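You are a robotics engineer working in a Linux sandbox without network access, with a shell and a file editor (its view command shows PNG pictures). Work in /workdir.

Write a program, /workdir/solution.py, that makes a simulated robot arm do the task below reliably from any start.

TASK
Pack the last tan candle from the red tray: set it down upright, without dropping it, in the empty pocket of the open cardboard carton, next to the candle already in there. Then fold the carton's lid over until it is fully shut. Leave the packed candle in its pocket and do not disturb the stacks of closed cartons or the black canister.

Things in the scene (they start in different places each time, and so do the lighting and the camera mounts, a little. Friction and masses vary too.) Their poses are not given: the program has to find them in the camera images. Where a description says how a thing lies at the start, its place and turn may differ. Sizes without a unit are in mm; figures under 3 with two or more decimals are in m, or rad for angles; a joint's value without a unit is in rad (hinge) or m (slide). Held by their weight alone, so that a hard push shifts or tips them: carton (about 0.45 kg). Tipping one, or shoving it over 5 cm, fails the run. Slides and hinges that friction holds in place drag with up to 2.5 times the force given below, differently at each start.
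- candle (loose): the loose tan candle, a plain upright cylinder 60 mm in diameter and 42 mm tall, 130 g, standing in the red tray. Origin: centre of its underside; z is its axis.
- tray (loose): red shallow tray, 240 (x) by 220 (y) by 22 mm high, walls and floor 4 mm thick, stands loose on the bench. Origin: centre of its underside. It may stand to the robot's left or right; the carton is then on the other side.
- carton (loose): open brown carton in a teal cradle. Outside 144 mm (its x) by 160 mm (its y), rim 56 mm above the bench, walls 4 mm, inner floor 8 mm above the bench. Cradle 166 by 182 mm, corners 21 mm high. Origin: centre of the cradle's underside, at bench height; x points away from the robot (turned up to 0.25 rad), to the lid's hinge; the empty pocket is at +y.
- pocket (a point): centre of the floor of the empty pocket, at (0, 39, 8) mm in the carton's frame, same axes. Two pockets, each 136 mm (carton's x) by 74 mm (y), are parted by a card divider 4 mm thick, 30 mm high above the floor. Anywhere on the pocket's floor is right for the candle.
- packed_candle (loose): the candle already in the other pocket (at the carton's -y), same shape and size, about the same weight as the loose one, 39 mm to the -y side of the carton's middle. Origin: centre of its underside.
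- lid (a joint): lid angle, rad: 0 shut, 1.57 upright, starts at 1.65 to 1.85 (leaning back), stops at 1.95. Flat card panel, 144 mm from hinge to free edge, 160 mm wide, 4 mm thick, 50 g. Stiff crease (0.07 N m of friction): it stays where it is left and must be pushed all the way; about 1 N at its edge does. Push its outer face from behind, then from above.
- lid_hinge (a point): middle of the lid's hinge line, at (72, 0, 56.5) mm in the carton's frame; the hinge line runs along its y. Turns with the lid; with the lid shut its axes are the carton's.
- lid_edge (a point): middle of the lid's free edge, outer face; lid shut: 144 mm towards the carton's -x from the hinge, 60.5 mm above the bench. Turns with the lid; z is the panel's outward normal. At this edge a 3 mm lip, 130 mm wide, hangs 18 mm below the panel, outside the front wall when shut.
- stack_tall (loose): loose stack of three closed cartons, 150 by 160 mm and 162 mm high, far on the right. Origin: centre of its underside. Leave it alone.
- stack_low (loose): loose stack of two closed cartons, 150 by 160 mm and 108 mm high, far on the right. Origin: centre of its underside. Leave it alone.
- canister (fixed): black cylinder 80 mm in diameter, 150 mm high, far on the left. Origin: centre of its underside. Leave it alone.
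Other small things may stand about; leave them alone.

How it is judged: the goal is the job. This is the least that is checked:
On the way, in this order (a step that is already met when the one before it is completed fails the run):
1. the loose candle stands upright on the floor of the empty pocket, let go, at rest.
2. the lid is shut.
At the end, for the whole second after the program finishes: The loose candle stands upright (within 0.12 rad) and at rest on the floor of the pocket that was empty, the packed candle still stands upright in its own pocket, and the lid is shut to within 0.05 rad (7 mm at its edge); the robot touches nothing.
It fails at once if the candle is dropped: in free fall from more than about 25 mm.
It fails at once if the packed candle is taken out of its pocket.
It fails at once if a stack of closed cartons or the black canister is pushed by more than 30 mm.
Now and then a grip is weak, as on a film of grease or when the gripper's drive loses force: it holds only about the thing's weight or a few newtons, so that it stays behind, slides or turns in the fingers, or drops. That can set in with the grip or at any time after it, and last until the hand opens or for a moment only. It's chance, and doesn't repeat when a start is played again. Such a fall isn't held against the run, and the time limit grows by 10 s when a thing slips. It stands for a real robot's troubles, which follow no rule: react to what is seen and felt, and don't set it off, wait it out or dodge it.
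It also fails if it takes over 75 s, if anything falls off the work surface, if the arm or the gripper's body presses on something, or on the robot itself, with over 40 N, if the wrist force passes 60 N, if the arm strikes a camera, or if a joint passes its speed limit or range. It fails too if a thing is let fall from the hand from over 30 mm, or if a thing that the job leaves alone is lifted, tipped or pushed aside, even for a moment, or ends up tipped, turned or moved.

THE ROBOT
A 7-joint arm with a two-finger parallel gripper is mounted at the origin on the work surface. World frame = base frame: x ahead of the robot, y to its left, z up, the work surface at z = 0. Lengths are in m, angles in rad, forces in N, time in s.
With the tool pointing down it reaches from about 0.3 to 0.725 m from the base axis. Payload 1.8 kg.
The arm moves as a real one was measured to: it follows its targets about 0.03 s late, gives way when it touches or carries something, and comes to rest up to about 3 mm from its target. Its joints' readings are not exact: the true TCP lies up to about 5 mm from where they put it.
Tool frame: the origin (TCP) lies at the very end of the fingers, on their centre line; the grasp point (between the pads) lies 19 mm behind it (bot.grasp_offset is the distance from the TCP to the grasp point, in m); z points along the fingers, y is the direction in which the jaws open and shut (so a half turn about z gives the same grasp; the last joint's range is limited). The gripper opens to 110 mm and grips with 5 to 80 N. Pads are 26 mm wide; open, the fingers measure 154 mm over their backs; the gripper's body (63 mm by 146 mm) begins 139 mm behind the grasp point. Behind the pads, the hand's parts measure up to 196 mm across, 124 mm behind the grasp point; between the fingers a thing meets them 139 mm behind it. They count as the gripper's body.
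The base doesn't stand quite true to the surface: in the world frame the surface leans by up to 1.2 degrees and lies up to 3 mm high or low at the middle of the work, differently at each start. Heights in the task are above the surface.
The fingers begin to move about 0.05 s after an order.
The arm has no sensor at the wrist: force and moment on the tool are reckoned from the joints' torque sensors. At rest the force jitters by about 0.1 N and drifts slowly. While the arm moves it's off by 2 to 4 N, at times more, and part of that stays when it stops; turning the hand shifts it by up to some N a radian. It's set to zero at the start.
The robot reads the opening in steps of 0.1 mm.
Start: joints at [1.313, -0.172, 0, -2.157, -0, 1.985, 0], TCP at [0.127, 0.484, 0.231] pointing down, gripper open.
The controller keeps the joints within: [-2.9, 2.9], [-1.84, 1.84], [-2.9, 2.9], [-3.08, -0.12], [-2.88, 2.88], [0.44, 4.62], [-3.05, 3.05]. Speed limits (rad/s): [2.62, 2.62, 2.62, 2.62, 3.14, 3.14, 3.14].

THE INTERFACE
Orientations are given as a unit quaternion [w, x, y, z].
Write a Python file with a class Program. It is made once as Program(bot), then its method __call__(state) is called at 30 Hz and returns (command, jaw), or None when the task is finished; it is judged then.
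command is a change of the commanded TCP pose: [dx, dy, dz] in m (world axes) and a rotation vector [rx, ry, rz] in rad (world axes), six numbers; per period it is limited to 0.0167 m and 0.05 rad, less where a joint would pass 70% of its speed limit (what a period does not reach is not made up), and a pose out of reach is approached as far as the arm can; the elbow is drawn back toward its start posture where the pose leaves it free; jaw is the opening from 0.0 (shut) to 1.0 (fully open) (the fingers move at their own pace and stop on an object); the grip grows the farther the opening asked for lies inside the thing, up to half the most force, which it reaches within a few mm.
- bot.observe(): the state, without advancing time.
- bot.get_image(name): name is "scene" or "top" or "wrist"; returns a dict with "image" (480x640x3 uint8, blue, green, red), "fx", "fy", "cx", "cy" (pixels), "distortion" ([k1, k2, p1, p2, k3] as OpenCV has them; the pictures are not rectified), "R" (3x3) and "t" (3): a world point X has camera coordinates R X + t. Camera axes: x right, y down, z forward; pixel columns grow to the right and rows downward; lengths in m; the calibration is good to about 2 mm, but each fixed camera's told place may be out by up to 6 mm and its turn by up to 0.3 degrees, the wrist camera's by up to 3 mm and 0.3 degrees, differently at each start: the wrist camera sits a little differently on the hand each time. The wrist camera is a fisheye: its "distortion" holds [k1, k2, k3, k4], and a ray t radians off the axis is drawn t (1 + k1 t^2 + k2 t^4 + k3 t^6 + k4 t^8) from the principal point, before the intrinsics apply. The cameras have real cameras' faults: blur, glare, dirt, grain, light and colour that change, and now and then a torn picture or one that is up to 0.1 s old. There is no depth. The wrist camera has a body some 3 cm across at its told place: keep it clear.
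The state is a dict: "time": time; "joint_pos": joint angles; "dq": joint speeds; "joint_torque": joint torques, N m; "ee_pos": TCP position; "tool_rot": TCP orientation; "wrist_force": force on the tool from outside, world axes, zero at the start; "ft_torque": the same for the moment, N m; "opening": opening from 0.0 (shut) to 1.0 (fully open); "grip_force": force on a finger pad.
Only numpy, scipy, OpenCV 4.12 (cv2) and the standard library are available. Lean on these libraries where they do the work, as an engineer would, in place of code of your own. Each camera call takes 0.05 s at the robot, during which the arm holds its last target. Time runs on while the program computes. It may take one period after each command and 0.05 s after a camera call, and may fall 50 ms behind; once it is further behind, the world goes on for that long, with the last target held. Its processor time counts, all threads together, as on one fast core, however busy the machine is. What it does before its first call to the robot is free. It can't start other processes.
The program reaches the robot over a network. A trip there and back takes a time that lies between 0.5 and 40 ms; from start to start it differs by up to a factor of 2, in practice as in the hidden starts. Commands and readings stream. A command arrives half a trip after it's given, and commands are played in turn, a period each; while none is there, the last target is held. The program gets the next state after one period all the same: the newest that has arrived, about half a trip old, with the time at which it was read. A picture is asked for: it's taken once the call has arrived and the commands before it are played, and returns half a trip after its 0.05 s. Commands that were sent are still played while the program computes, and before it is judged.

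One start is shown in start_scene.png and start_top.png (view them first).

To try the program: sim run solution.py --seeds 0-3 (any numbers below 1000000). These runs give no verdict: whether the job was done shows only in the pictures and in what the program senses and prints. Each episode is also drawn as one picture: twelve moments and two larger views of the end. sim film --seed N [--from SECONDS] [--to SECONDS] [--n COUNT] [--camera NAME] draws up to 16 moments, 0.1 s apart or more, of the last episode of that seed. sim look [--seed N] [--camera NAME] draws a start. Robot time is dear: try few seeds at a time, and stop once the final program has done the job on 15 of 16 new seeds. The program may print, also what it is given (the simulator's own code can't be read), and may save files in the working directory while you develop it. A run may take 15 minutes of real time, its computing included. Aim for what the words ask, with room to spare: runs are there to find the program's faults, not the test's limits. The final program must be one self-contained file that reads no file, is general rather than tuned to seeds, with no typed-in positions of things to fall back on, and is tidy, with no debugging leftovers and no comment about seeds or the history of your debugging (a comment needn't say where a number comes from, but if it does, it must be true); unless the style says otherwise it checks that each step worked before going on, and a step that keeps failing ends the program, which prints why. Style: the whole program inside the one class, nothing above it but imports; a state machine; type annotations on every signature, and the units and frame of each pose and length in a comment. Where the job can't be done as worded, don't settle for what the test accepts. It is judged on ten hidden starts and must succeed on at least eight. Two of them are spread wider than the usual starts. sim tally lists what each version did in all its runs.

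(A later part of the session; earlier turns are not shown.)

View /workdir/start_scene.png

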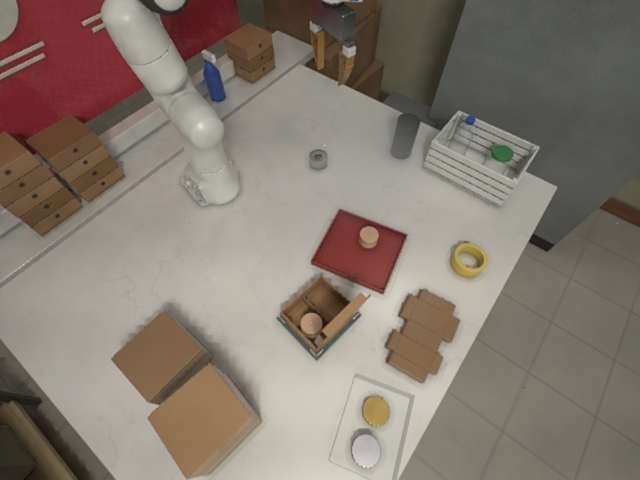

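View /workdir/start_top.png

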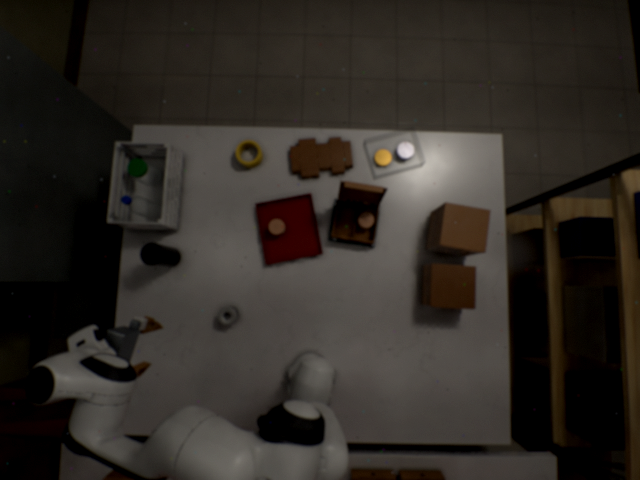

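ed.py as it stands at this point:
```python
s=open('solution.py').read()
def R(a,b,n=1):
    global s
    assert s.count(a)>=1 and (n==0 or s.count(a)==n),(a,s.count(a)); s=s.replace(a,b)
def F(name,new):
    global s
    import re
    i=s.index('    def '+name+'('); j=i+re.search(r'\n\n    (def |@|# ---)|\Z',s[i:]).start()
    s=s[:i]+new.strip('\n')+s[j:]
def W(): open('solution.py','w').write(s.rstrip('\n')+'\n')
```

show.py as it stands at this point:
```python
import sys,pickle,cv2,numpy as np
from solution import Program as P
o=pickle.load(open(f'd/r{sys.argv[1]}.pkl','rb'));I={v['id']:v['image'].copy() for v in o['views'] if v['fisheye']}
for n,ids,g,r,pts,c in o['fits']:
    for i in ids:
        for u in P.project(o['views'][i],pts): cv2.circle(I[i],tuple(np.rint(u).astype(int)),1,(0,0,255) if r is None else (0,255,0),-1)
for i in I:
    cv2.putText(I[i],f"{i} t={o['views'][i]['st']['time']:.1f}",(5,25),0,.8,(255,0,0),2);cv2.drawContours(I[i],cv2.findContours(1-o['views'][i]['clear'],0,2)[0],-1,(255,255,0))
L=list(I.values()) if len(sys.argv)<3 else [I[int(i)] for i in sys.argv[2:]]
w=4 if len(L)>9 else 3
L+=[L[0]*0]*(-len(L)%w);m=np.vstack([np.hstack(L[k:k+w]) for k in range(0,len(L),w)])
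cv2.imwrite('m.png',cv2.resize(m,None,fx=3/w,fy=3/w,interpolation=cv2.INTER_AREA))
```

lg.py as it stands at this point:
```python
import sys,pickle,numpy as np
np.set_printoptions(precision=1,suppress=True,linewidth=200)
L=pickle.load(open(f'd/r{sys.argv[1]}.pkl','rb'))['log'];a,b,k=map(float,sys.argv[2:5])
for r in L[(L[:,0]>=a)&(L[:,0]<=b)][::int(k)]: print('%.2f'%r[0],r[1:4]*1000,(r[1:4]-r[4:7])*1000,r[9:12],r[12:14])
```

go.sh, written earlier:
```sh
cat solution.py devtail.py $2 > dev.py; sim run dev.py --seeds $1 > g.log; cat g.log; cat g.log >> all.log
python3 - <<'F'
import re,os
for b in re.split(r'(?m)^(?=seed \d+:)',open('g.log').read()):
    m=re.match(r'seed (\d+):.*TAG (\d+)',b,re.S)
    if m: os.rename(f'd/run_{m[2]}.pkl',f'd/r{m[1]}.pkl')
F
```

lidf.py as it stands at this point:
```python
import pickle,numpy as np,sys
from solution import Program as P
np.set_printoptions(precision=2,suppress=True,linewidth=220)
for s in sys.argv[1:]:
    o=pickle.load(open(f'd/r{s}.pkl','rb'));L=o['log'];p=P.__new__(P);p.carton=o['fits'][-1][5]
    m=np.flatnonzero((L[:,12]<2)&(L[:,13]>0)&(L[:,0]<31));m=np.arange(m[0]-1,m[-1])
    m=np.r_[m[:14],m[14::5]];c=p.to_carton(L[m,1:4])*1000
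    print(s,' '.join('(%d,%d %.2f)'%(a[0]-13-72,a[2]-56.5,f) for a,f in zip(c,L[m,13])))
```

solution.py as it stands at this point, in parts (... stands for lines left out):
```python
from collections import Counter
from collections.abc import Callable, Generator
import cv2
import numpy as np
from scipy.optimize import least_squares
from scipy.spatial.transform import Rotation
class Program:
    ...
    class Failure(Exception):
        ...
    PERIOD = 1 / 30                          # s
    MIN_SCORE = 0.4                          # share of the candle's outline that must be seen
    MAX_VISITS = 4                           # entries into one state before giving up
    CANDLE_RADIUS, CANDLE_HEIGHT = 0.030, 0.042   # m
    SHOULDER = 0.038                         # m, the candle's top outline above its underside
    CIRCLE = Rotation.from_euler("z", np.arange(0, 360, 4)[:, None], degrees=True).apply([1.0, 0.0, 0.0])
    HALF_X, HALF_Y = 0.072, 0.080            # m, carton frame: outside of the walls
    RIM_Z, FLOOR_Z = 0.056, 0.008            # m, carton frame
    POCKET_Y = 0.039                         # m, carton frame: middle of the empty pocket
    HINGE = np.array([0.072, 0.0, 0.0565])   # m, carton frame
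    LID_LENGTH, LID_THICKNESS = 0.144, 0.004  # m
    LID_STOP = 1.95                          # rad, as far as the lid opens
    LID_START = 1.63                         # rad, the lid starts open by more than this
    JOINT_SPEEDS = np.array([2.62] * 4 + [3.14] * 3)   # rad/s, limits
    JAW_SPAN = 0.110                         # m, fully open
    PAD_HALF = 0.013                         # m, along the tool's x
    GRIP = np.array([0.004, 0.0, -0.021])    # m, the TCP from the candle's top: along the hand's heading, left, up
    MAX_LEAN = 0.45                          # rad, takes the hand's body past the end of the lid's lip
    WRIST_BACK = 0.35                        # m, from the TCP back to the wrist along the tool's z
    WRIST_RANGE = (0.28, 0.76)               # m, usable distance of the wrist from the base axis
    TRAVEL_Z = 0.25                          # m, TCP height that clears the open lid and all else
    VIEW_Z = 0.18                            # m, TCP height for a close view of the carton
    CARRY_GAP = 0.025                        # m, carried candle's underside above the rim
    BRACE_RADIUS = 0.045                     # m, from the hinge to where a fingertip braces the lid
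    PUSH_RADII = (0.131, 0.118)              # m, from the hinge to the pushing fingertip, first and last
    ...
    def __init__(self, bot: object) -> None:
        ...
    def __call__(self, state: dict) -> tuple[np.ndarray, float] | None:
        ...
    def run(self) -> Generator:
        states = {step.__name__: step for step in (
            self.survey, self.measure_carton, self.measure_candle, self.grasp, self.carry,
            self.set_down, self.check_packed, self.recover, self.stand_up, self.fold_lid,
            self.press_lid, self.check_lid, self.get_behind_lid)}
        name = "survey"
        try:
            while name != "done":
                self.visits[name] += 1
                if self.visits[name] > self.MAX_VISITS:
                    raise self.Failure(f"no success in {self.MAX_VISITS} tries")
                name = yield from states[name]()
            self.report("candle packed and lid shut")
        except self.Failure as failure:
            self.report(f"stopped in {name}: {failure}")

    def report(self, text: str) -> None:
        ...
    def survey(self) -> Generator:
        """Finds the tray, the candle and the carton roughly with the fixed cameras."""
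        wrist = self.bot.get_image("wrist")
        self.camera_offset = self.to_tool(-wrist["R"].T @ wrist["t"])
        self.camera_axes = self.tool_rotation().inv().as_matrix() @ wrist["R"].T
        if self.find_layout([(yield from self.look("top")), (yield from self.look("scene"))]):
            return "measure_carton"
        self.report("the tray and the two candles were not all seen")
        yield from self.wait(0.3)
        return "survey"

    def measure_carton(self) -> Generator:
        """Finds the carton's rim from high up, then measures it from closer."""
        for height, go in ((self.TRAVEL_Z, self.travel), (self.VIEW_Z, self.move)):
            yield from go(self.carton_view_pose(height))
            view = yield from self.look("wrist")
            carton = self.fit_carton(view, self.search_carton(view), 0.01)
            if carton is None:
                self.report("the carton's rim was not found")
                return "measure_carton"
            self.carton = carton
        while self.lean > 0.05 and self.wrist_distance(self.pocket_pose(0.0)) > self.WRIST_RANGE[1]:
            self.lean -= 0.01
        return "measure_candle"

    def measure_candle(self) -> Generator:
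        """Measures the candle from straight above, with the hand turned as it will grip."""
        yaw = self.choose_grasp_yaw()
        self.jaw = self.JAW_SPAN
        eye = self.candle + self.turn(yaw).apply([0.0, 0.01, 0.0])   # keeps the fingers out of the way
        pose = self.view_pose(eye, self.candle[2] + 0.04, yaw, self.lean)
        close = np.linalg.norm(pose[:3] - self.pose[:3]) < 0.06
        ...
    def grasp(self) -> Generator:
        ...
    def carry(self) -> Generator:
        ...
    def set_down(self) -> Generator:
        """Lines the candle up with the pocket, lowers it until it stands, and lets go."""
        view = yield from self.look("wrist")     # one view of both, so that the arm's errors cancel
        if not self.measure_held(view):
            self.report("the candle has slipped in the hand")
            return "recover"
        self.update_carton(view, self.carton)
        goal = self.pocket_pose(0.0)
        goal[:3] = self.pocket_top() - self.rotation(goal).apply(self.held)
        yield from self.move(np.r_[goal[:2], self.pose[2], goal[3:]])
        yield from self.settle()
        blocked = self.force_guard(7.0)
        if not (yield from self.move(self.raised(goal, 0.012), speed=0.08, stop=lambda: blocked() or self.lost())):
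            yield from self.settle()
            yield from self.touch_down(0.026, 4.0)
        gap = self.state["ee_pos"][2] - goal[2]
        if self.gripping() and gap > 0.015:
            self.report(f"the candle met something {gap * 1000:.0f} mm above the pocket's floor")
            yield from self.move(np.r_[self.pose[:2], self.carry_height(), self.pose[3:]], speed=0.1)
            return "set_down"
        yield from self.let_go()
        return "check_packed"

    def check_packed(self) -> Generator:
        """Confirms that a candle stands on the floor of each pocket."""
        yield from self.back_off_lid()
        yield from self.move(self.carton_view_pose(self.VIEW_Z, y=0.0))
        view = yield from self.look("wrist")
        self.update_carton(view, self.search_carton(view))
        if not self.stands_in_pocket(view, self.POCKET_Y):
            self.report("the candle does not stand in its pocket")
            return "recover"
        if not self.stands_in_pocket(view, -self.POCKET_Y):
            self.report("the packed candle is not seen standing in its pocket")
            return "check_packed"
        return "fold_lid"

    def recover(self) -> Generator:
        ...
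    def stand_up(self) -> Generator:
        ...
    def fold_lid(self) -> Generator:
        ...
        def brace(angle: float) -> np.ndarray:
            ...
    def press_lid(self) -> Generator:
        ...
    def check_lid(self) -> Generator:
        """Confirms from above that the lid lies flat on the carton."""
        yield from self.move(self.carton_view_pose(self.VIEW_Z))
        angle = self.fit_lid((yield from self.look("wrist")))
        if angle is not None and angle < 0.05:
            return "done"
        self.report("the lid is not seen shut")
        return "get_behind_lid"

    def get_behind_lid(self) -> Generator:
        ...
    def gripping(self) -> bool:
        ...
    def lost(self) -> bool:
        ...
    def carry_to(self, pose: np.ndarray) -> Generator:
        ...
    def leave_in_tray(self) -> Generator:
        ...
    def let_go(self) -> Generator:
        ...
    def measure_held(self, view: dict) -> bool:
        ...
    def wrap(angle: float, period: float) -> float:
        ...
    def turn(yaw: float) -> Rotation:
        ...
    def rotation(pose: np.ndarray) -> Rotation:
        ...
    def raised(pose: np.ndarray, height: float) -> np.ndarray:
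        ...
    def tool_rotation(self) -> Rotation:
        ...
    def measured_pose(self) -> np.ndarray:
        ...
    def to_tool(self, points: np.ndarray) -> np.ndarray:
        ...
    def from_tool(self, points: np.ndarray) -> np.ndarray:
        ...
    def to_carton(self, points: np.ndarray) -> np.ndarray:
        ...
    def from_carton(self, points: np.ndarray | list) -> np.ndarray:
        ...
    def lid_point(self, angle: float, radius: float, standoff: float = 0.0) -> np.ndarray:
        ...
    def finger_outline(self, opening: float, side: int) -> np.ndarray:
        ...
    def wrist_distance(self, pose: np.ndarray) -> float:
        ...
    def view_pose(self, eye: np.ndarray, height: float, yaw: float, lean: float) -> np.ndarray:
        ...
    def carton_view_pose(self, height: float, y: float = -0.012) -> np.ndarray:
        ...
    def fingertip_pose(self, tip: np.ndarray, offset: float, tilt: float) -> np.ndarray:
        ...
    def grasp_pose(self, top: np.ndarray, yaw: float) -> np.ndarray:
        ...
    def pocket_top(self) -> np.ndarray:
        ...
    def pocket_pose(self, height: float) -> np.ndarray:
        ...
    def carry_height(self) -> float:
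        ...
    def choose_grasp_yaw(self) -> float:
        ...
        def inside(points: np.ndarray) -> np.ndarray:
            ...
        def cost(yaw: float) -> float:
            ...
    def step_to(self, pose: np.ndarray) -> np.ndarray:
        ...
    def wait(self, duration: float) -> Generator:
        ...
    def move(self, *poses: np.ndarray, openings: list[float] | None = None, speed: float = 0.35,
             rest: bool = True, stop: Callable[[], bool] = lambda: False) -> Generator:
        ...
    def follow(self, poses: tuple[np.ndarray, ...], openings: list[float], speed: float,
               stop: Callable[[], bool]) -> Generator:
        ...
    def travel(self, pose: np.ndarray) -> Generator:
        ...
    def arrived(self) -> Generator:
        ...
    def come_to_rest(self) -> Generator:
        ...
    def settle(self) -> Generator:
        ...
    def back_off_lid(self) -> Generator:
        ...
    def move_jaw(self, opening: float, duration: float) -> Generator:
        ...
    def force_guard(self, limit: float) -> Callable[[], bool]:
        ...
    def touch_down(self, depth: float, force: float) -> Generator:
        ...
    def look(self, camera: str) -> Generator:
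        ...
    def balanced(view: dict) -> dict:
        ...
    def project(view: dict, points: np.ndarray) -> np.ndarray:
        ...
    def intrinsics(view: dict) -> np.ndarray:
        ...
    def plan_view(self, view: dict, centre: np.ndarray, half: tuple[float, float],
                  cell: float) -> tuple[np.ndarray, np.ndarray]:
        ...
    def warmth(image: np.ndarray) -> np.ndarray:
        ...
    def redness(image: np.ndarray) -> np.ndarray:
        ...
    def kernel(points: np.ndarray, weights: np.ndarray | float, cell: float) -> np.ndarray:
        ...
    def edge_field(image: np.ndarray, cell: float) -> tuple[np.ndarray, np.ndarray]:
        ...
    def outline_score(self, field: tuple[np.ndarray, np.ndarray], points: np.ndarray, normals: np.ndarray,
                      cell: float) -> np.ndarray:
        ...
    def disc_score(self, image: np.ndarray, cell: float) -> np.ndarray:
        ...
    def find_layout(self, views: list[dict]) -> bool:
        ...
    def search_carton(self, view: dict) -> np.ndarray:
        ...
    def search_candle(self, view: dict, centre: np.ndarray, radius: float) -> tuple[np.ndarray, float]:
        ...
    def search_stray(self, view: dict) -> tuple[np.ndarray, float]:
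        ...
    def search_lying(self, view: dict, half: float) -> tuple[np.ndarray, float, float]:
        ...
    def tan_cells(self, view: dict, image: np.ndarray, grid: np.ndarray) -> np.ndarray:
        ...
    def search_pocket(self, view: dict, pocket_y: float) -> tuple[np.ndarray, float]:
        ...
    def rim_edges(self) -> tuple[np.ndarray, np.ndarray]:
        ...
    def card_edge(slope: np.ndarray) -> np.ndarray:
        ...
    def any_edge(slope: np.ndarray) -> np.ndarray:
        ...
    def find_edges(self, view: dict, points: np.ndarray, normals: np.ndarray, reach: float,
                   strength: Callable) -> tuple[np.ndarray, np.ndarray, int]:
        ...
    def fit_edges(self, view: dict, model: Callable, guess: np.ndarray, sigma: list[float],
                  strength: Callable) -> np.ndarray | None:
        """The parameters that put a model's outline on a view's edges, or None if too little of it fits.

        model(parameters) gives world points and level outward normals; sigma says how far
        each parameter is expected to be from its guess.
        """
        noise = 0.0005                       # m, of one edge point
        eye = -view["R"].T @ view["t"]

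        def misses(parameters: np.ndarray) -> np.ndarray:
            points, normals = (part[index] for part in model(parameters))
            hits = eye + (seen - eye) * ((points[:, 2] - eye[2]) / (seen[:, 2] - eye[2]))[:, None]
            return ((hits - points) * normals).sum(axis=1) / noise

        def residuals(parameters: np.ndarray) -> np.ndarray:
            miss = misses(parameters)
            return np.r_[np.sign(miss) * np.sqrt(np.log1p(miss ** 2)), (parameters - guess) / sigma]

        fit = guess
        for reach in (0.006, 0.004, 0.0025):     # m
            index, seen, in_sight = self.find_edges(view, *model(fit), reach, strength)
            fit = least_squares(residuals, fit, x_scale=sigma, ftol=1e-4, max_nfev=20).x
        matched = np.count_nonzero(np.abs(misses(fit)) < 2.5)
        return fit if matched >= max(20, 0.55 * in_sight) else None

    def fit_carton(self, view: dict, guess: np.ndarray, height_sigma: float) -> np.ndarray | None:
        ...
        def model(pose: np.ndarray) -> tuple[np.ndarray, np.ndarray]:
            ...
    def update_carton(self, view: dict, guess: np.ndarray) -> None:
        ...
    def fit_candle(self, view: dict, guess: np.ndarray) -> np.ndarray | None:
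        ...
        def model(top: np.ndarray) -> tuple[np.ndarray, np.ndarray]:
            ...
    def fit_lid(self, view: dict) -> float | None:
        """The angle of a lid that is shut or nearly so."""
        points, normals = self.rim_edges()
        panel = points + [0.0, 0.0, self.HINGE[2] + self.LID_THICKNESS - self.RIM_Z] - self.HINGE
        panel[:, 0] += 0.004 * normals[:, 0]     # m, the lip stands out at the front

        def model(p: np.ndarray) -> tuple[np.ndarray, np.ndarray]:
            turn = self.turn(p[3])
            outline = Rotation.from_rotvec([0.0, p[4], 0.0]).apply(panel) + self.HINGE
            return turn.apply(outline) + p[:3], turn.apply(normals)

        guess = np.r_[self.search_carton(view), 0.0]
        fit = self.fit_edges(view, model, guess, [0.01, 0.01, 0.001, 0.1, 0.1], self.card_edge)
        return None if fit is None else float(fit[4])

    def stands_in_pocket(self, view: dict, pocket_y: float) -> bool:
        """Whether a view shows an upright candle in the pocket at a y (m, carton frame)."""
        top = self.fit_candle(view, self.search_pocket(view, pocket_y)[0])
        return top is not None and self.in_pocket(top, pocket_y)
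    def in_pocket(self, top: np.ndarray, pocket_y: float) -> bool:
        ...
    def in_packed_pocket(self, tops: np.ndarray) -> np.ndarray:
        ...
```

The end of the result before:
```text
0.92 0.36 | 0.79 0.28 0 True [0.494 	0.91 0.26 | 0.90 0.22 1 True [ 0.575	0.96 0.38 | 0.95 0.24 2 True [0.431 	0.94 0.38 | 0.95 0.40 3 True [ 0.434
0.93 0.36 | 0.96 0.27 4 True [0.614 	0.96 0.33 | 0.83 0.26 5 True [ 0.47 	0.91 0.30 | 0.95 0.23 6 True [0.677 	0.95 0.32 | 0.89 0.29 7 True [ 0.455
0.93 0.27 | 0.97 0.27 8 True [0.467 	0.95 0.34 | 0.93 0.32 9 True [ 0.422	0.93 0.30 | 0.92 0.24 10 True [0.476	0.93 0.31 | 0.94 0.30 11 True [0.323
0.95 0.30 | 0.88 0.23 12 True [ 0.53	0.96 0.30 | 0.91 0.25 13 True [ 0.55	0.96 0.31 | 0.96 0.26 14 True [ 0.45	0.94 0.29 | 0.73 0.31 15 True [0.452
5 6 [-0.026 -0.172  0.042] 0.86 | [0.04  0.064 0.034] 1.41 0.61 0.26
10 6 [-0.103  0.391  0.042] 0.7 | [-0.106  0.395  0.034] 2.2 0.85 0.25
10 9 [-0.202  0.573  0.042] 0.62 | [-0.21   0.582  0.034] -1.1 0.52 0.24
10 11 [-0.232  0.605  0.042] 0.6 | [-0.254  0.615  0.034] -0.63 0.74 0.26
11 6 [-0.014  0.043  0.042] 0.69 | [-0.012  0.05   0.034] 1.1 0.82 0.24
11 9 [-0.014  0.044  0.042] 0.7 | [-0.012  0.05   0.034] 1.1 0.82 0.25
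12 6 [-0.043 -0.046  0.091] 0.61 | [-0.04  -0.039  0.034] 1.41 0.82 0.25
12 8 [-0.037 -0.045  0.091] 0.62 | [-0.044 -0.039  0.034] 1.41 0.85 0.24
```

```bash
cd /workdir; python3 - <<'E'
from ed import *
R("MIN_SCORE = 0.4 ","MIN_SCORE = 0.5 ")
R("self.candle[0]) - 1.0","self.candle[0]) - 0.85")
R('''            candle = guess                   # it stands askew, so its outline is no true circle
''','''            # Its outline is no true circle: it lies on its side or stands askew.
            middle, self.lying_heading, lying = self.search_lying(view, 0.09)
            if lying > max(score, self.MIN_SCORE):
                self.candle = middle
                return "stand_up"
            candle = guess
''')
R('''        if score < self.MIN_SCORE or self.in_packed_pocket(candle):''','''        if candle is None or self.in_packed_pocket(candle):''')
R("            candle = guess\n","            candle = guess if score > self.MIN_SCORE else None\n")
W()
E
cat > f.sh <<'E'
(echo AT=$2; cat f_drop.py) > f.py; bash go.sh $1 f.py | grep -v -e ' held ' -e TAG -e fit_carton | cut -c1-150
E
bash f.sh 10 0.40; bash f.sh 11 0.06
```

```text
seed 10: ran (60.52 s, 0.6 s of it while the program computed)
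  peaks (forces smoothed over 0.04 s; joint_speed as a share of its limit): {'wrist_N': 14.09, 'joint_speed': 0.51}
  printed:
    [  8.9 s] fit_candle [4] [0.4771 0.285  0.0432] d=[-0.4177 -0.0317 -2.7936] [-108.4575  512.1771   45.2608]
    [ 12.9 s] fit_candle [5] [0.4786 0.2838 0.1165] d=[ 1.9979 -0.8534  0.2802] [-106.8029  511.3276  118.5541]
    LOOSEN
    [ 13.9 s] the candle slipped out on the way
    [ 29.5 s] touch True after 23.3 tcp in carton [-122.7146  432.0673   24.4871]
    [ 33.5 s] fit_candle [8] [0.4561 0.1994 0.0425] d=[ 0.5661 -1.1328  2.5507] [-114.3418  424.2406   44.5507]
    [ 37.4 s] fit_candle [9] [0.4575 0.1988 0.116 ] d=[ 1.7865  1.1079 -0.2107] [-112.8967  423.9304  118.015 ]
    [ 40.1 s] fit_candle [10] [ 0.4994 -0.1971  0.1173] d=[ 1.9153 -0.7326  1.9091] [ -3.4173  41.1681 119.3695]
    [ 44.2 s] touch True after 18.1 tcp in carton [-7.6499 34.3034 17.752 ]
    [ 47.7 s] fit_candle [11] [ 0.4984 -0.199   0.0476] d=[ 0.3601 -0.6969  3.8238] [-4.2163 39.078  49.8238]
    [ 47.7 s] fit_candle [11] [ 0.5073 -0.2775  0.0478] d=[0.2497 0.6217 3.9429] [ 18.1282 -36.7215  49.9429]
    [ 57.3 s] touch True after 14.2 tcp in carton [-68.3021  -0.1116  61.2414]
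    [ 59.1 s] fit_lid [12] [ 0.4948 -0.2389 -0.003  -0.1738  0.0016] d=[ 5.0115 -0.6649 -0.8411] 
    [ 59.1 s] candle packed and lid shut
    qmin [-0.51 -0.75 -0.36 -2.58 -0.82  1.51 -0.  ] qmax [ 1.31  0.57  0.41 -1.63  0.69  2.91  2.65]
seed 10 drawn, picture: /workdir/pics/film_35_10.png
1 run
seed 11: ran (73.38 s, 0.59 s of it while the program computed)
  peaks (forces smoothed over 0.04 s; joint_speed as a share of its limit): {'wrist_N': 12.52, 'joint_speed': 0.69}
  printed:
    [  9.2 s] fit_candle [4] [0.3271 0.2993 0.0344] d=[ -0.3567   0.8049 -11.6253] [-354.9597  498.0872   35.8659]
    [ 13.3 s] fit_candle [5] [0.3257 0.2988 0.1176] d=[ 0.6163 -1.5202  0.7367] [-356.2666  497.2257  119.1019]
    LOOSEN
    [ 15.9 s] the candle slipped out on the way
    [ 35.0 s] touch True after 40.9 tcp in carton [-299.9794  467.8386    7.5485]
    [ 39.3 s] fit_candle [8] [0.3656 0.26   0.0348] d=[-0.1768  0.4357 -5.7125] [-308.4571  468.8244   36.2875]
    [ 43.4 s] fit_candle [9] [0.3651 0.2603 0.1173] d=[0.4886 0.1225 0.844 ] [-308.9594  468.9581  118.7477]
    [ 46.6 s] fit_candle [10] [ 0.5577 -0.2269  0.1092] d=[-2.7225 -1.5623 -7.0824] [ -8.453   39.865  110.6604]
    [ 48.3 s] the candle met something 22 mm above the pocket's floor
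    [ 49.7 s] fit_candle [11] [ 0.5609 -0.2293  0.1116] d=[-0.0543 -0.0198 -0.1203] [ -4.7342  38.3304 113.0568]
    [ 51.1 s] the candle met something 21 mm above the pocket's floor
    [ 52.6 s] fit_candle [12] [ 0.5611 -0.2295  0.1123] d=[0.0681 0.0746 0.3752] [ -4.4901  38.1563 113.7652]
    [ 56.7 s] touch True after 18.5 tcp in carton [-1.2341 35.1509 24.8271]
    [ 60.4 s] fit_candle [13] [ 0.5638 -0.2303  0.0467] d=[-0.1314 -0.0405  2.671 ] [-4.0453 31.4028 48.671 ]
    [ 60.4 s] fit_candle [13] [ 0.551  -0.3015  0.0466] d=[-0.1872  0.2049  2.5606] [  4.9512 -40.3781  48.5606]
    [ 70.1 s] touch True after 15.7 tcp in carton [-68.7172  -0.6572  60.4281]
    [ 72.0 s] fit_lid [14] [ 0.5492 -0.2582 -0.003  -0.2977 -0.0209] d=[ 4.8558 -0.6981 -1.0714] 
    [ 72.0 s] candle packed and lid shut
    qmin [-0.47 -0.74 -1.59 -2.95 -0.56  1.62 -0.  ] qmax [ 2.03  0.56  0.55 -1.7   1.17  3.55  2.89]
seed 11 drawn, picture: /workdir/pics/film_36_11.png
1 run
```

```bash
cd /workdir; python3 show.py 10 9 10 11; cp m.png a.png; python3 show.py 11 9 10 12;  python3 -c "
import cv2,numpy as np;cv2.imwrite('m.png',np.vstack([cv2.convertScaleAbs(i:=cv2.imread(f),alpha=120/i.mean()) for f in('a.png','m.png')]))"; python3 lg.py 10 41.6 44.8 3; echo;python3 lg.py 11 43.4 48.6 4; echo; python3 lg.py 11 31.5 35.5 5
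```

View /workdir/m.png

```text
41.62 [ 493.5 -200.8   62.8] [-0.9 -0.3  8.2] [ 1.3 -1.  -1. ] [57.6 13.5]
41.72 [ 493.4 -200.8   55.6] [-0.9 -0.2  8.9] [ 1.9 -2.  -1.3] [57.6 13.5]
41.82 [ 493.3 -200.8   47.2] [-1.1 -0.2  8.2] [ 2.  -1.  -1.1] [57.6 13.5]
41.92 [ 493.3 -200.8   39.1] [-1.  -0.2  5.4] [ 2.2 -1.3 -2.2] [57.6 13.5]
42.02 [ 493.5 -200.8   33.4] [-0.9 -0.3  1.6] [ 2.  -1.4 -2.5] [57.6 13.5]
42.12 [ 493.7 -200.9   32. ] [-0.7 -0.3  0.3] [ 1.6 -2.  -2.1] [57.6 13.5]
42.22 [ 493.9 -200.8   32.2] [-0.4 -0.3  0.6] [ 2.1 -2.  -2. ] [57.6 13.5]
42.32 [ 494.  -200.8   32.2] [-0.4 -0.2  0.6] [ 2.2 -2.1 -2. ] [57.6 13.5]
42.42 [ 494.  -200.8   32.2] [-0.4 -0.2  0.5] [ 2.1 -2.2 -2. ] [57.6 13.5]
42.52 [ 494.  -200.7   32.2] [-0.3 -0.1  0.5] [ 2.2 -1.9 -1.9] [57.6 13.5]
42.62 [ 494.1 -200.4   32.1] [-0.2  0.2  0.5] [ 2.2 -1.8 -1.8] [57.6 13.5]
42.72 [ 494.2 -200.4   32.1] [-0.2  0.2  0.6] [ 1.9 -1.9 -1.7] [57.6 13.5]
42.82 [ 494.2 -200.5   32.1] [-0.2  0.   1.3] [ 2.1 -2.1 -1.8] [57.6 13.5]
42.92 [ 494.  -200.6   31.7] [-0.4 -0.   2.3] [ 1.9 -2.1 -1.4] [57.6 13.5]
43.02 [ 493.7 -200.5   30.3] [-0.6  0.   2.4] [ 2.  -1.8 -0.9] [57.6 13.5]
43.12 [ 493.8 -200.4   28.4] [-0.6  0.1  2. ] [ 2.1 -1.7 -0.7] [57.6 13.5]
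43.22 [ 493.7 -200.5   26.8] [-0.6  0.1  1.9] [ 2.3 -2.1 -1.1] [57.6 13.5]
43.32 [ 493.7 -200.5   25.5] [-0.6  0.   2.1] [ 2.5 -2.2 -1.2] [57.6 13.5]
43.42 [ 493.7 -200.5   24.1] [-0.6  0.1  2.2] [ 2.1 -2.2 -0.9] [57.6 13.5]
43.52 [ 493.7 -200.5   22.5] [-0.7  0.1  2.1] [ 1.8 -1.7  1. ] [57.6 13.5]
43.62 [ 493.7 -200.5   22.1] [-0.7  0.   3.2] [ 1.7 -2.   1.8] [57.6 13.5]
43.72 [ 493.7 -200.5   21.2] [-0.7  0.   3.8] [ 2.3 -2.1  1.6] [57.6 13.5]
43.82 [ 493.6 -200.5   19.2] [-0.7  0.1  3.3] [ 3.1 -1.9  1.2] [57.6 13.5]
43.92 [ 493.6 -200.5   17.4] [-0.7  0.1  3. ] [ 2.6 -2.   0.9] [57.8 13.5]
44.02 [ 493.7 -200.5   16.1] [-0.7  0.1  3.2] [ 2.9 -1.8  1.4] [57.8 13.5]
44.12 [ 493.7 -200.5   14.8] [-0.7  0.1  3.4] [ 2.6 -1.6  1.7] [57.8 13.5]
44.22 [ 494.  -200.7   14.1] [-0.4 -0.1  3.1] [ 2.3 -1.6  4. ] [56.2 40. ]
44.32 [ 494.  -200.7   14. ] [-0.3 -0.1  3.1] [ 1.7 -1.3  5.1] [56.2 40. ]
44.42 [ 494.  -200.7   14. ] [-0.3 -0.1  3.1] [ 1.7 -1.3  5.1] [56.2 40. ]
44.52 [ 494.  -200.7   14. ] [-0.3 -0.2  3.1] [ 2.2 -2.   3.6] [58.7  5.1]
44.62 [ 493.9 -200.7   12.8] [-0.4 -0.2  1.9] [ 2.4 -2.1  1.1] [64.4  0. ]
44.72 [ 493.8 -200.8   11.6] [-0.5 -0.2  0.7] [ 2.5 -1.9  0.7] [68.3  0.2]

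43.42 [365.6 255.9  95.9] [-0.1  1.2 -0.6] [ 0.5  2.2 -1.5] [55.8 40. ]
43.55 [366.7 254.2  95.9] [-6.8 14.9 -0.6] [-0.5  3.6 -1.4] [55.8 40. ]
43.68 [374.9 236.4  96. ] [-14.7  29.5  -0.5] [-1.2  6.5 -2.4] [55.8 40. ]
43.82 [395.5 196.5  96.6] [-12.1  25.4   0. ] [ 1.3  4.  -0.7] [55.8 40. ]
43.95 [414.1 158.6  96.7] [-11.4  23.2   0.2] [ 1.2  2.2 -2. ] [55.8 40. ]
44.08 [430.  125.9  96.2] [-13.4  26.2  -0.3] [ 1.   5.6 -2.2] [55.8 40. ]
44.22 [448.5  89.   96.4] [-12.9  25.2  -0.2] [ 0.5  2.9 -1.2] [55.8 40. ]
44.35 [465.3  52.3  97.1] [-13.9  24.2   0.6] [-1.2  4.  -0.8] [55.8 40. ]
44.48 [482.3  17.4  96.5] [-14.9  25.1  -0. ] [-0.3  3.9 -2.6] [55.8 40. ]
44.62 [500.7 -18.3  96.2] [-14.4  25.1  -0.3] [ 0.7  3.7 -1.4] [55.8 40. ]
44.75 [518.3 -54.3  96.3] [-14.6  24.9  -0.2] [ 3.5  4.1 -2. ] [55.8 40. ]
44.88 [536.1 -90.3  96.5] [-11.   25.2  -0. ] [ 0.5  2.3 -1.6] [55.8 40. ]
45.02 [ 549.1 -127.2   96.2] [ 1.7 26.  -0.3] [ 2.2  2.2 -1.9] [55.8 40. ]
45.15 [ 546.4 -164.5   95.5] [ 7.  27.1 -1. ] [ 0.5  3.3 -1.9] [55.8 40. ]
45.28 [ 536.8 -203.3   96.3] [-6.2 17.9 -0.2] [-0.8  2.8 -2.3] [55.8 40. ]
45.42 [ 541.3 -230.8   97.6] [-15.2   0.7   1.1] [-1.4 -0.9 -1.8] [55.8 40. ]
45.55 [ 560.2 -234.5   96. ] [ 0.3 -2.  -0.5] [ 2.5  0.9 -1.2] [55.8 40. ]
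45.68 [ 562.1 -229.5   93.7] [ 2.2  2.9 -2.8] [ 0.1  3.1 -3.3] [55.8 40. ]
45.82 [ 560.4 -232.1   96.1] [ 0.5  0.3 -0.5] [ 0.2  2.1 -1.9] [55.8 40. ]
45.95 [ 560.5 -231.9   95.8] [ 0.6  0.5 -0.7] [ 0.3  2.1 -2.7] [55.8 40. ]
46.08 [ 560.6 -230.4   95.1] [ 0.7  2.  -1.4] [ 0.6  2.9 -2.8] [55.8 40. ]
46.22 [ 560.3 -231.5   94.8] [ 0.4  1.  -1.7] [ 0.8  2.1 -2.8] [55.8 40. ]
46.60 [ 560.4 -231.2   94.8] [ 0.4  1.3 -1.7] [ 1.1  2.1 -3. ] [55.8 40. ]
46.73 [ 560.6 -231.1   94.7] [-1.2  1.5 -1.8] [ 1.2  2.1 -2.9] [55.8 40. ]
46.87 [ 561.8 -231.    95.6] [-1.6  1.8 -1. ] [ 0.8  2.1 -2.2] [55.8 40. ]
47.00 [ 563.6 -231.2   95.9] [-0.1  1.6 -0.6] [ 1.2  2.3 -1.9] [55.8 40. ]
47.13 [ 563.6 -231.2   95.3] [-0.1  1.6 -1.2] [ 0.7  2.3 -1.4] [55.8 40. ]
47.27 [ 563.7 -231.5   95.2] [ 0.   1.3 -1.3] [ 0.7  2.5 -1.6] [55.8 40. ]
47.40 [ 564.  -232.9   96. ] [ 0.3 -0.1 -0.5] [ 0.1  1.9 -1.5] [55.8 40. ]
47.53 [ 564.  -233.4   96.6] [ 0.4 -0.6  1.1] [-0.   2.  -1.2] [55.8 40. ]
47.67 [ 563.9 -232.8   96.1] [0.2 0.  6.6] [ 0.4  2.6 -1. ] [55.8 40. ]
47.80 [ 562.2 -232.8   90.3] [-1.5 -0.1 11.1] [ 0.3  3.2 -0.1] [55.8 40. ]
47.93 [ 562.5 -232.8   77.2] [-1.1  0.   8.7] [ 1.1  3.5 -2. ] [55.8 40. ]
48.07 [ 562.6 -232.9   66. ] [-1.  -0.2  8.1] [ 0.8  3.  -2.1] [55.8 40. ]
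48.20 [ 562.6 -232.9   56.7] [-1.  -0.1  8.7] [ 0.9  2.8 -1.8] [55.8 40. ]
48.33 [ 563.3 -233.6   51. ] [-0.3 -0.8  4.3] [-2.2  5.6  8.4] [55.8 40. ]
48.47 [ 563.5 -234.3   51.9] [-0.2 -1.5 -0.5] [-1.6  4.5  5.3] [55.8 40. ]
48.60 [ 564.3 -234.5   54.6] [ 0.7 -1.7 -9.8] [ 0.5  3.8 -2.2] [55.8 40. ]

31.52 [372.1 256.5  54.9] [-2.2 -0.9  5.8] [0.4 1.2 0.2] [56.1 40. ]
31.69 [371.8 257.3  47.2] [-2.5 -0.   0.7] [ 0.7 -0.  -0.9] [56.1 40. ]
31.86 [373.3 256.9  46.9] [-1.  -0.5  0.4] [1.5 0.2 0.3] [56.1 40. ]
32.02 [373.4 257.2  47. ] [-1.  -0.2  0.5] [1.5 0.3 0.3] [56.1 40. ]
32.19 [373.  257.6  46.9] [-1.4  0.3  1.7] [ 1.2 -0.1  0.3] [56.1 40. ]
32.36 [373.2 256.3  44.4] [-1.2 -1.   1.7] [ 1.  -1.1  0.4] [56.1 40. ]
32.52 [372.9 257.   42.2] [-1.5 -0.3  1.9] [ 0.6 -0.3  0.2] [56.1 40. ]
32.69 [373.  256.6  39.6] [-1.3 -0.7  1.8] [ 1.  -0.3  0.8] [56.1 40. ]
32.86 [373.  256.8  37.1] [-1.4 -0.5  1.9] [0.6 0.3 0.8] [56.1 40. ]
33.02 [373.  256.7  34.6] [-1.3 -0.6  1.8] [0.8 0.5 0.8] [56.1 40. ]
33.19 [373.  256.8  32.1] [-1.3 -0.5  1.8] [0.1 0.8 0.7] [56.1 40. ]
33.36 [373.  256.8  29.6] [-1.3 -0.5  1.8] [-0.1 -0.2 -0.1] [56.1 40. ]
33.52 [373.1 256.8  27.1] [-1.3 -0.5  1.8] [ 0.6  0.4 -0.7] [56.1 40. ]
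33.69 [373.1 256.8  24.6] [-1.3 -0.5  1.8] [ 0.6  0.1 -0.5] [56.1 40. ]
33.86 [373.1 256.8  22.1] [-1.3 -0.5  1.8] [ 0.4 -0.   0.3] [56.1 40. ]
34.02 [373.1 256.8  19.6] [-1.2 -0.5  1.8] [ 0.4 -0.3  0.7] [56.1 40. ]
34.19 [373.1 256.8  17.1] [-1.2 -0.5  1.8] [ 0.3 -0.6  1. ] [56.1 40. ]
34.36 [373.1 256.8  14.5] [-1.2 -0.5  1.8] [-0.6  0.3  0.4] [56.1 40. ]
34.52 [373.1 256.7  12. ] [-1.3 -0.6  1.8] [-0.4  0.3  0.7] [56.1 40. ]
34.69 [373.  256.7   9.5] [-1.4 -0.6  1.8] [-1.1  0.1  0.9] [56.1 40. ]
34.86 [373.6 257.2   8. ] [-0.8 -0.2  2.7] [-0.5  0.4  3. ] [56.1 40.1]
35.02 [373.7 257.3   5.8] [-0.7 -0.   2. ] [-0.5  0.4  5. ] [56.1 41.2]
35.19 [374.  257.8   5.6] [-0.3  0.5  1.8] [-0.5  1.   4.2] [56.1 41.4]
35.36 [374.1 258.    5.5] [-0.3  0.7  1.8] [-1.1  1.4  4.3] [60.   1.4]
```

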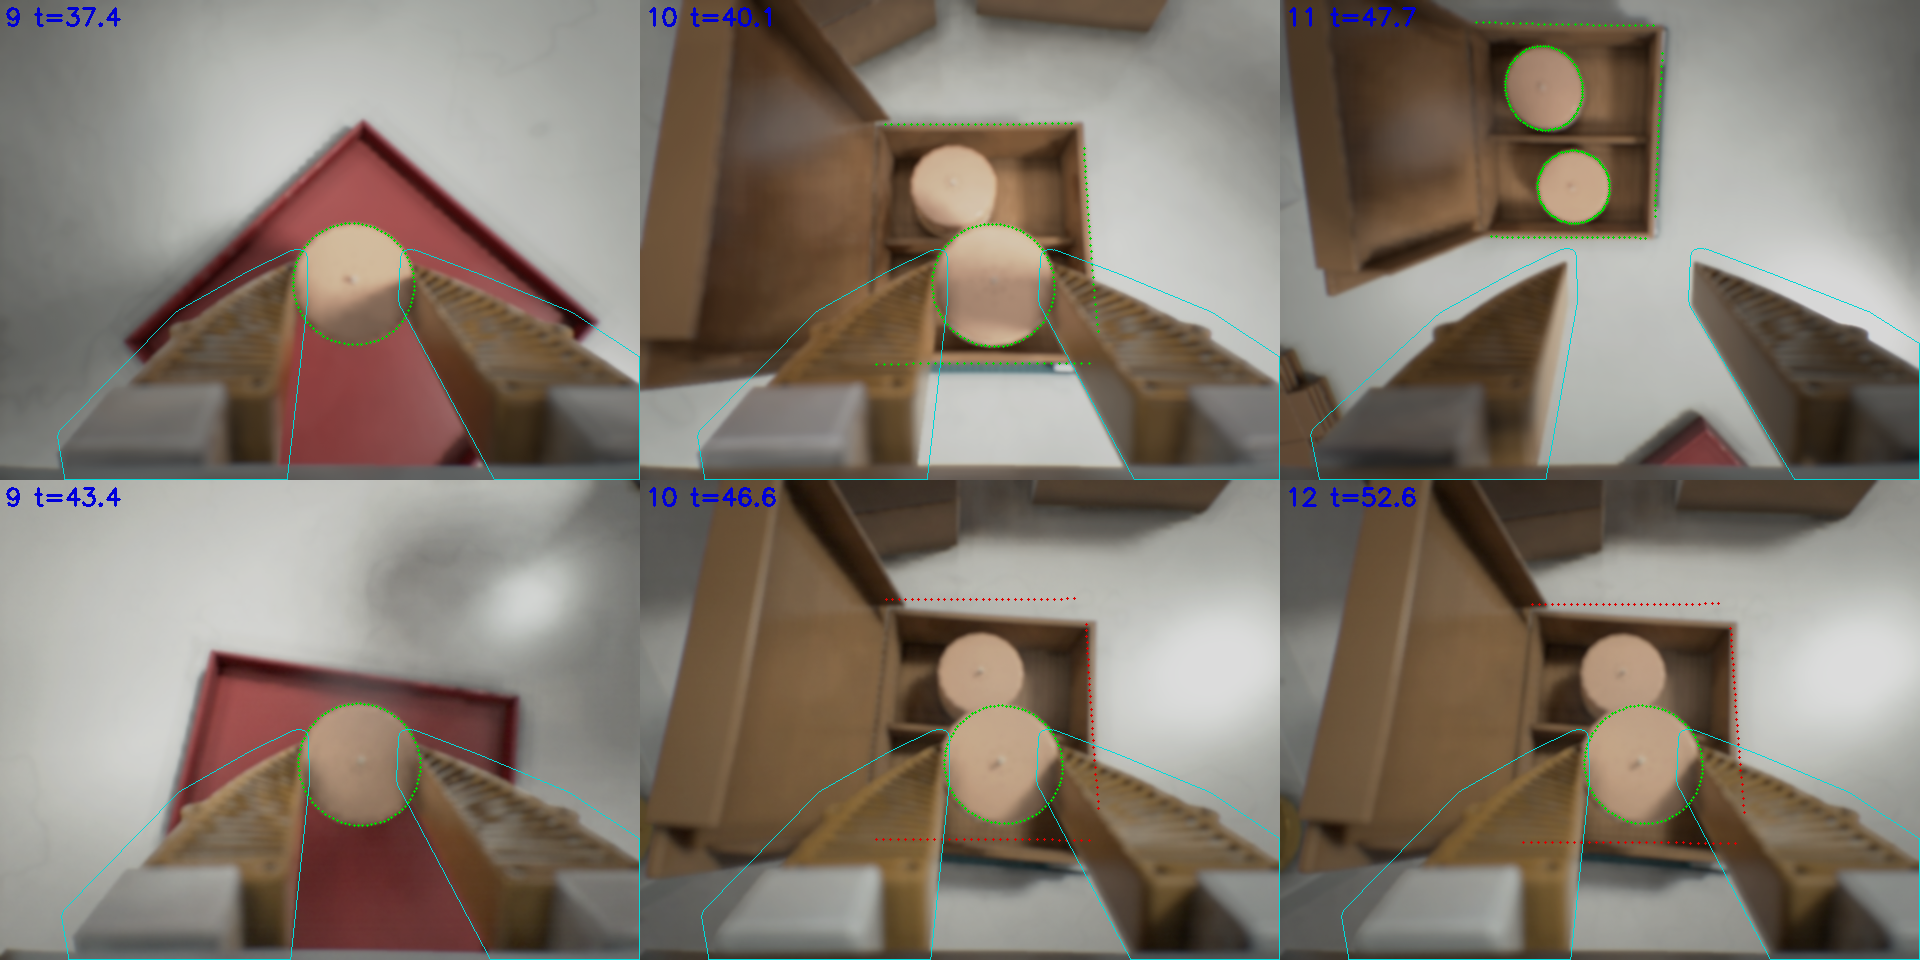

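```bash
cd /workdir; python3 - <<'E'
from ed import *
F("update_carton",'''
    def update_carton(self, view: dict) -> None:
        """Refreshes the measured carton pose, which stands if this view shows too little of the rim."""
        for guess in (self.search_carton(view), self.carton):
            carton = self.fit_carton(view, guess, 0.001)
            if carton is not None:
                self.carton = carton
                return
''')
R("self.update_carton(view, self.carton)","self.update_carton(view)")
R("self.update_carton(view, self.search_carton(view))","self.update_carton(view)")
F("measure_carton",'''
    def measure_carton(self) -> Generator:
        """Finds the carton's rim from high up, then measures it from closer."""
        yield from self.travel(self.carton_view_pose(self.TRAVEL_Z, "measure_carton"))
        self.carton = self.search_carton((yield from self.look("wrist")))
        yield from self.move(self.carton_view_pose(self.VIEW_Z, "measure_carton"))
        view = yield from self.look("wrist")
        carton = self.fit_carton(view, self.search_carton(view), 0.01)
        if carton is None:
            self.report("the carton's rim was not found")
            return "measure_carton"
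        self.carton = carton
        while self.lean > 0.05 and self.wrist_distance(self.pocket_pose(0.0)) > self.WRIST_RANGE[1]:
            self.lean -= 0.01
        return "measure_candle"
''')
F("carton_view_pose",'''
    def carton_view_pose(self, height: float, state: str) -> np.ndarray:
        """The hand pose that looks into the carton, clear of the lid; each try of a state gets a new viewpoint."""
        eyes = ((-0.025, -0.006), (-0.045, 0.012), (-0.045, -0.025), (-0.025, 0.015))   # m, carton frame
        eye = self.from_carton([*eyes[self.visits[state] - 1], 0.0])
        return self.view_pose(eye, height, self.carton[3] - np.pi / 2, 0.0)
''')
R("self.carton_view_pose(self.VIEW_Z, y=0.0)",'self.carton_view_pose(self.VIEW_Z, "check_packed")')
R("self.carton_view_pose(self.VIEW_Z))",'self.carton_view_pose(self.VIEW_Z, "check_lid"))')
R('''        guess = np.r_[self.search_carton(view), 0.0]
''','''        guess = np.r_[self.search_carton(view), 0.0]
        guess[:3] += self.turn(guess[3]).apply([lip, 0.0, 0.0])
''')
R("        panel[:, 0] += 0.004 * normals[:, 0]     # m, the lip stands out at the front\n","        lip = 0.004                          # m, by which the lip stands out at the front\n        panel[:, 0] += lip * normals[:, 0]\n")
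W()
E
cat > t3.py <<'E'
import pickle,numpy as np,cv2
src=open('solution.py').read().replace("        return fit if matched","        self.q=matched/max(in_sight,1)\n        return fit if matched");exec(src)
rng=np.random.default_rng(0)
def deg(im,k):
    f=im.astype('f4');m=np.percentile(f,80)
    if k==1: f=f*30/m+rng.normal(0,1.5,f.shape)
    if k==2: f=f*380/m
    if k==3: f=cv2.GaussianBlur(f,(0,0),2)*.6+.4*m+rng.normal(0,.025*m,f.shape)
    return np.clip(f,0,255).astype('u1')
res={}
for s in (3,4,5,6,8,9,10,11,12):
    o=pickle.load(open(f'd/r{s}.pkl','rb'));p=Program.__new__(Program)
    for n,(i,),g,r,_,c in o['fits']:
        if (r is None and n!='fit_carton') or i==2 or (s==12 and i>6): continue
        for k in range(4):
            v=dict(o['views'][i]);v['image']=deg(v['image'],k);v=p.balanced(v);p.carton=c.copy();held=v['st']['grip_force']>5
            if n=='fit_carton': x=p.fit_carton(v,p.search_carton(v),.001 if i>3 else .01)
            elif n=='fit_lid': x=p.fit_lid(v)
            else: n='candle';x=p.fit_candle(v,p.search_candle(v,g,.012 if held else .03)[0])
            if r is None: r=x
            e=[np.nan]*2 if x is None else [0,x*100] if n=='fit_lid' else [np.linalg.norm((x-r)[:2])*1000,(x-r)[2]*1000]
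            res.setdefault((n,held,k),[]).append([p.q,*e,s,i])
for k in sorted(res):
    a=np.array(res[k]);print(k,len(a),'fail',[tuple(map(int,b)) for b in a[np.isnan(a[:,1]),3:]],'qmin %.2f qmed %.2f xy %.1f z %.1f..%.1f'%(a[:,0].min(),np.median(a[:,0]),np.nanmax(a[:,1]),np.nanmin(a[:,2]),np.nanmax(a[:,2])))
E
python3 t3.py
```

```text
('candle', False, 0) 30 fail [] qmin 0.79 qmed 1.00 xy 0.0 z -0.1..0.2
('candle', False, 1) 30 fail [] qmin 0.56 qmed 0.78 xy 0.8 z -1.5..3.4
('candle', False, 2) 30 fail [] qmin 0.79 qmed 1.00 xy 1.3 z 0.6..10.8
('candle', False, 3) 30 fail [(6, 7), (8, 4), (8, 7), (9, 7), (10, 4), (10, 8), (10, 11), (11, 4), (11, 8)] qmin 0.37 qmed 0.62 xy 0.6 z -4.7..0.7
('candle', True, 0) 22 fail [] qmin 0.74 qmed 0.97 xy 0.0 z -0.0..0.1
('candle', True, 1) 22 fail [(4, 5), (5, 8), (6, 5), (6, 6), (8, 5), (8, 6), (10, 9), (11, 5), (11, 9), (11, 10), (11, 11), (11, 12)] qmin 0.32 qmed 0.54 xy 0.7 z -0.2..1.7
('candle', True, 2) 22 fail [] qmin 0.64 qmed 0.92 xy 2.5 z 0.2..9.0
('candle', True, 3) 22 fail [(4, 5), (5, 5), (5, 8), (6, 5), (6, 6), (8, 5), (8, 6), (10, 5), (10, 9), (11, 5), (11, 9), (11, 10), (11, 11), (11, 12)] qmin 0.30 qmed 0.47 xy 0.8 z -2.9..0.3
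('fit_carton', False, 0) 20 fail [] qmin 0.92 qmed 1.00 xy 0.0 z 0.0..0.0
('fit_carton', False, 1) 20 fail [(3, 3), (3, 7), (4, 7), (5, 3), (5, 12), (6, 3), (6, 7), (8, 7), (9, 3), (9, 7), (10, 3), (11, 3)] qmin 0.43 qmed 0.53 xy 0.6 z -1.2..2.0
('fit_carton', False, 2) 20 fail [] qmin 0.76 qmed 0.94 xy 3.7 z -6.2..3.7
('fit_carton', False, 3) 20 fail [(3, 3), (3, 7), (4, 3), (4, 7), (5, 3), (5, 10), (5, 11), (5, 12), (5, 13), (6, 3), (6, 7), (8, 3), (8, 7), (9, 3), (9, 7), (10, 3), (10, 11), (11, 3), (11, 13), (12, 3)] qmin 0.39 qmed 0.47 xy nan z nan..nan
('fit_carton', True, 0) 10 fail [] qmin 0.98 qmed 1.00 xy 20.2 z -0.1..0.0
('fit_carton', True, 1) 10 fail [(3, 6), (9, 6), (10, 10), (11, 10), (11, 12)] qmin 0.46 qmed 0.54 xy 19.8 z -0.8..1.3
('fit_carton', True, 2) 10 fail [] qmin 0.56 qmed 0.98 xy 21.2 z -3.3..1.7
('fit_carton', True, 3) 10 fail [(3, 6), (4, 6), (6, 6), (8, 6), (9, 6), (10, 10), (11, 10), (11, 11), (11, 12)] qmin 0.32 qmed 0.49 xy 20.9 z 1.9..1.9
('fit_lid', False, 0) 7 fail [] qmin 0.99 qmed 1.00 xy 0.0 z -2.1..0.0
('fit_lid', False, 1) 7 fail [(3, 8), (4, 8), (6, 8), (8, 8), (9, 8), (10, 12), (11, 14)] qmin 0.46 qmed 0.48 xy nan z nan..nan
('fit_lid', False, 2) 7 fail [] qmin 0.73 qmed 0.96 xy 0.0 z -8.9..-1.8
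('fit_lid', False, 3) 7 fail [(3, 8), (4, 8), (6, 8), (8, 8), (9, 8), (10, 12), (11, 14)] qmin 0.32 qmed 0.42 xy nan z nan..nan
/workdir/t3.py:24: RuntimeWarning: All-NaN slice encountered
  a=np.array(res[k]);print(k,len(a),'fail',[tuple(map(int,b)) for b in a[np.isnan(a[:,1]),3:]],'qmin %.2f qmed %.2f xy %.1f z %.1f..%.1f'%(a[:,0].min(),np.median(a[:,0]),np.nanmax(a[:,1]),np.nanmin(a[:,2]),np.nanmax(a[:,2])))
```

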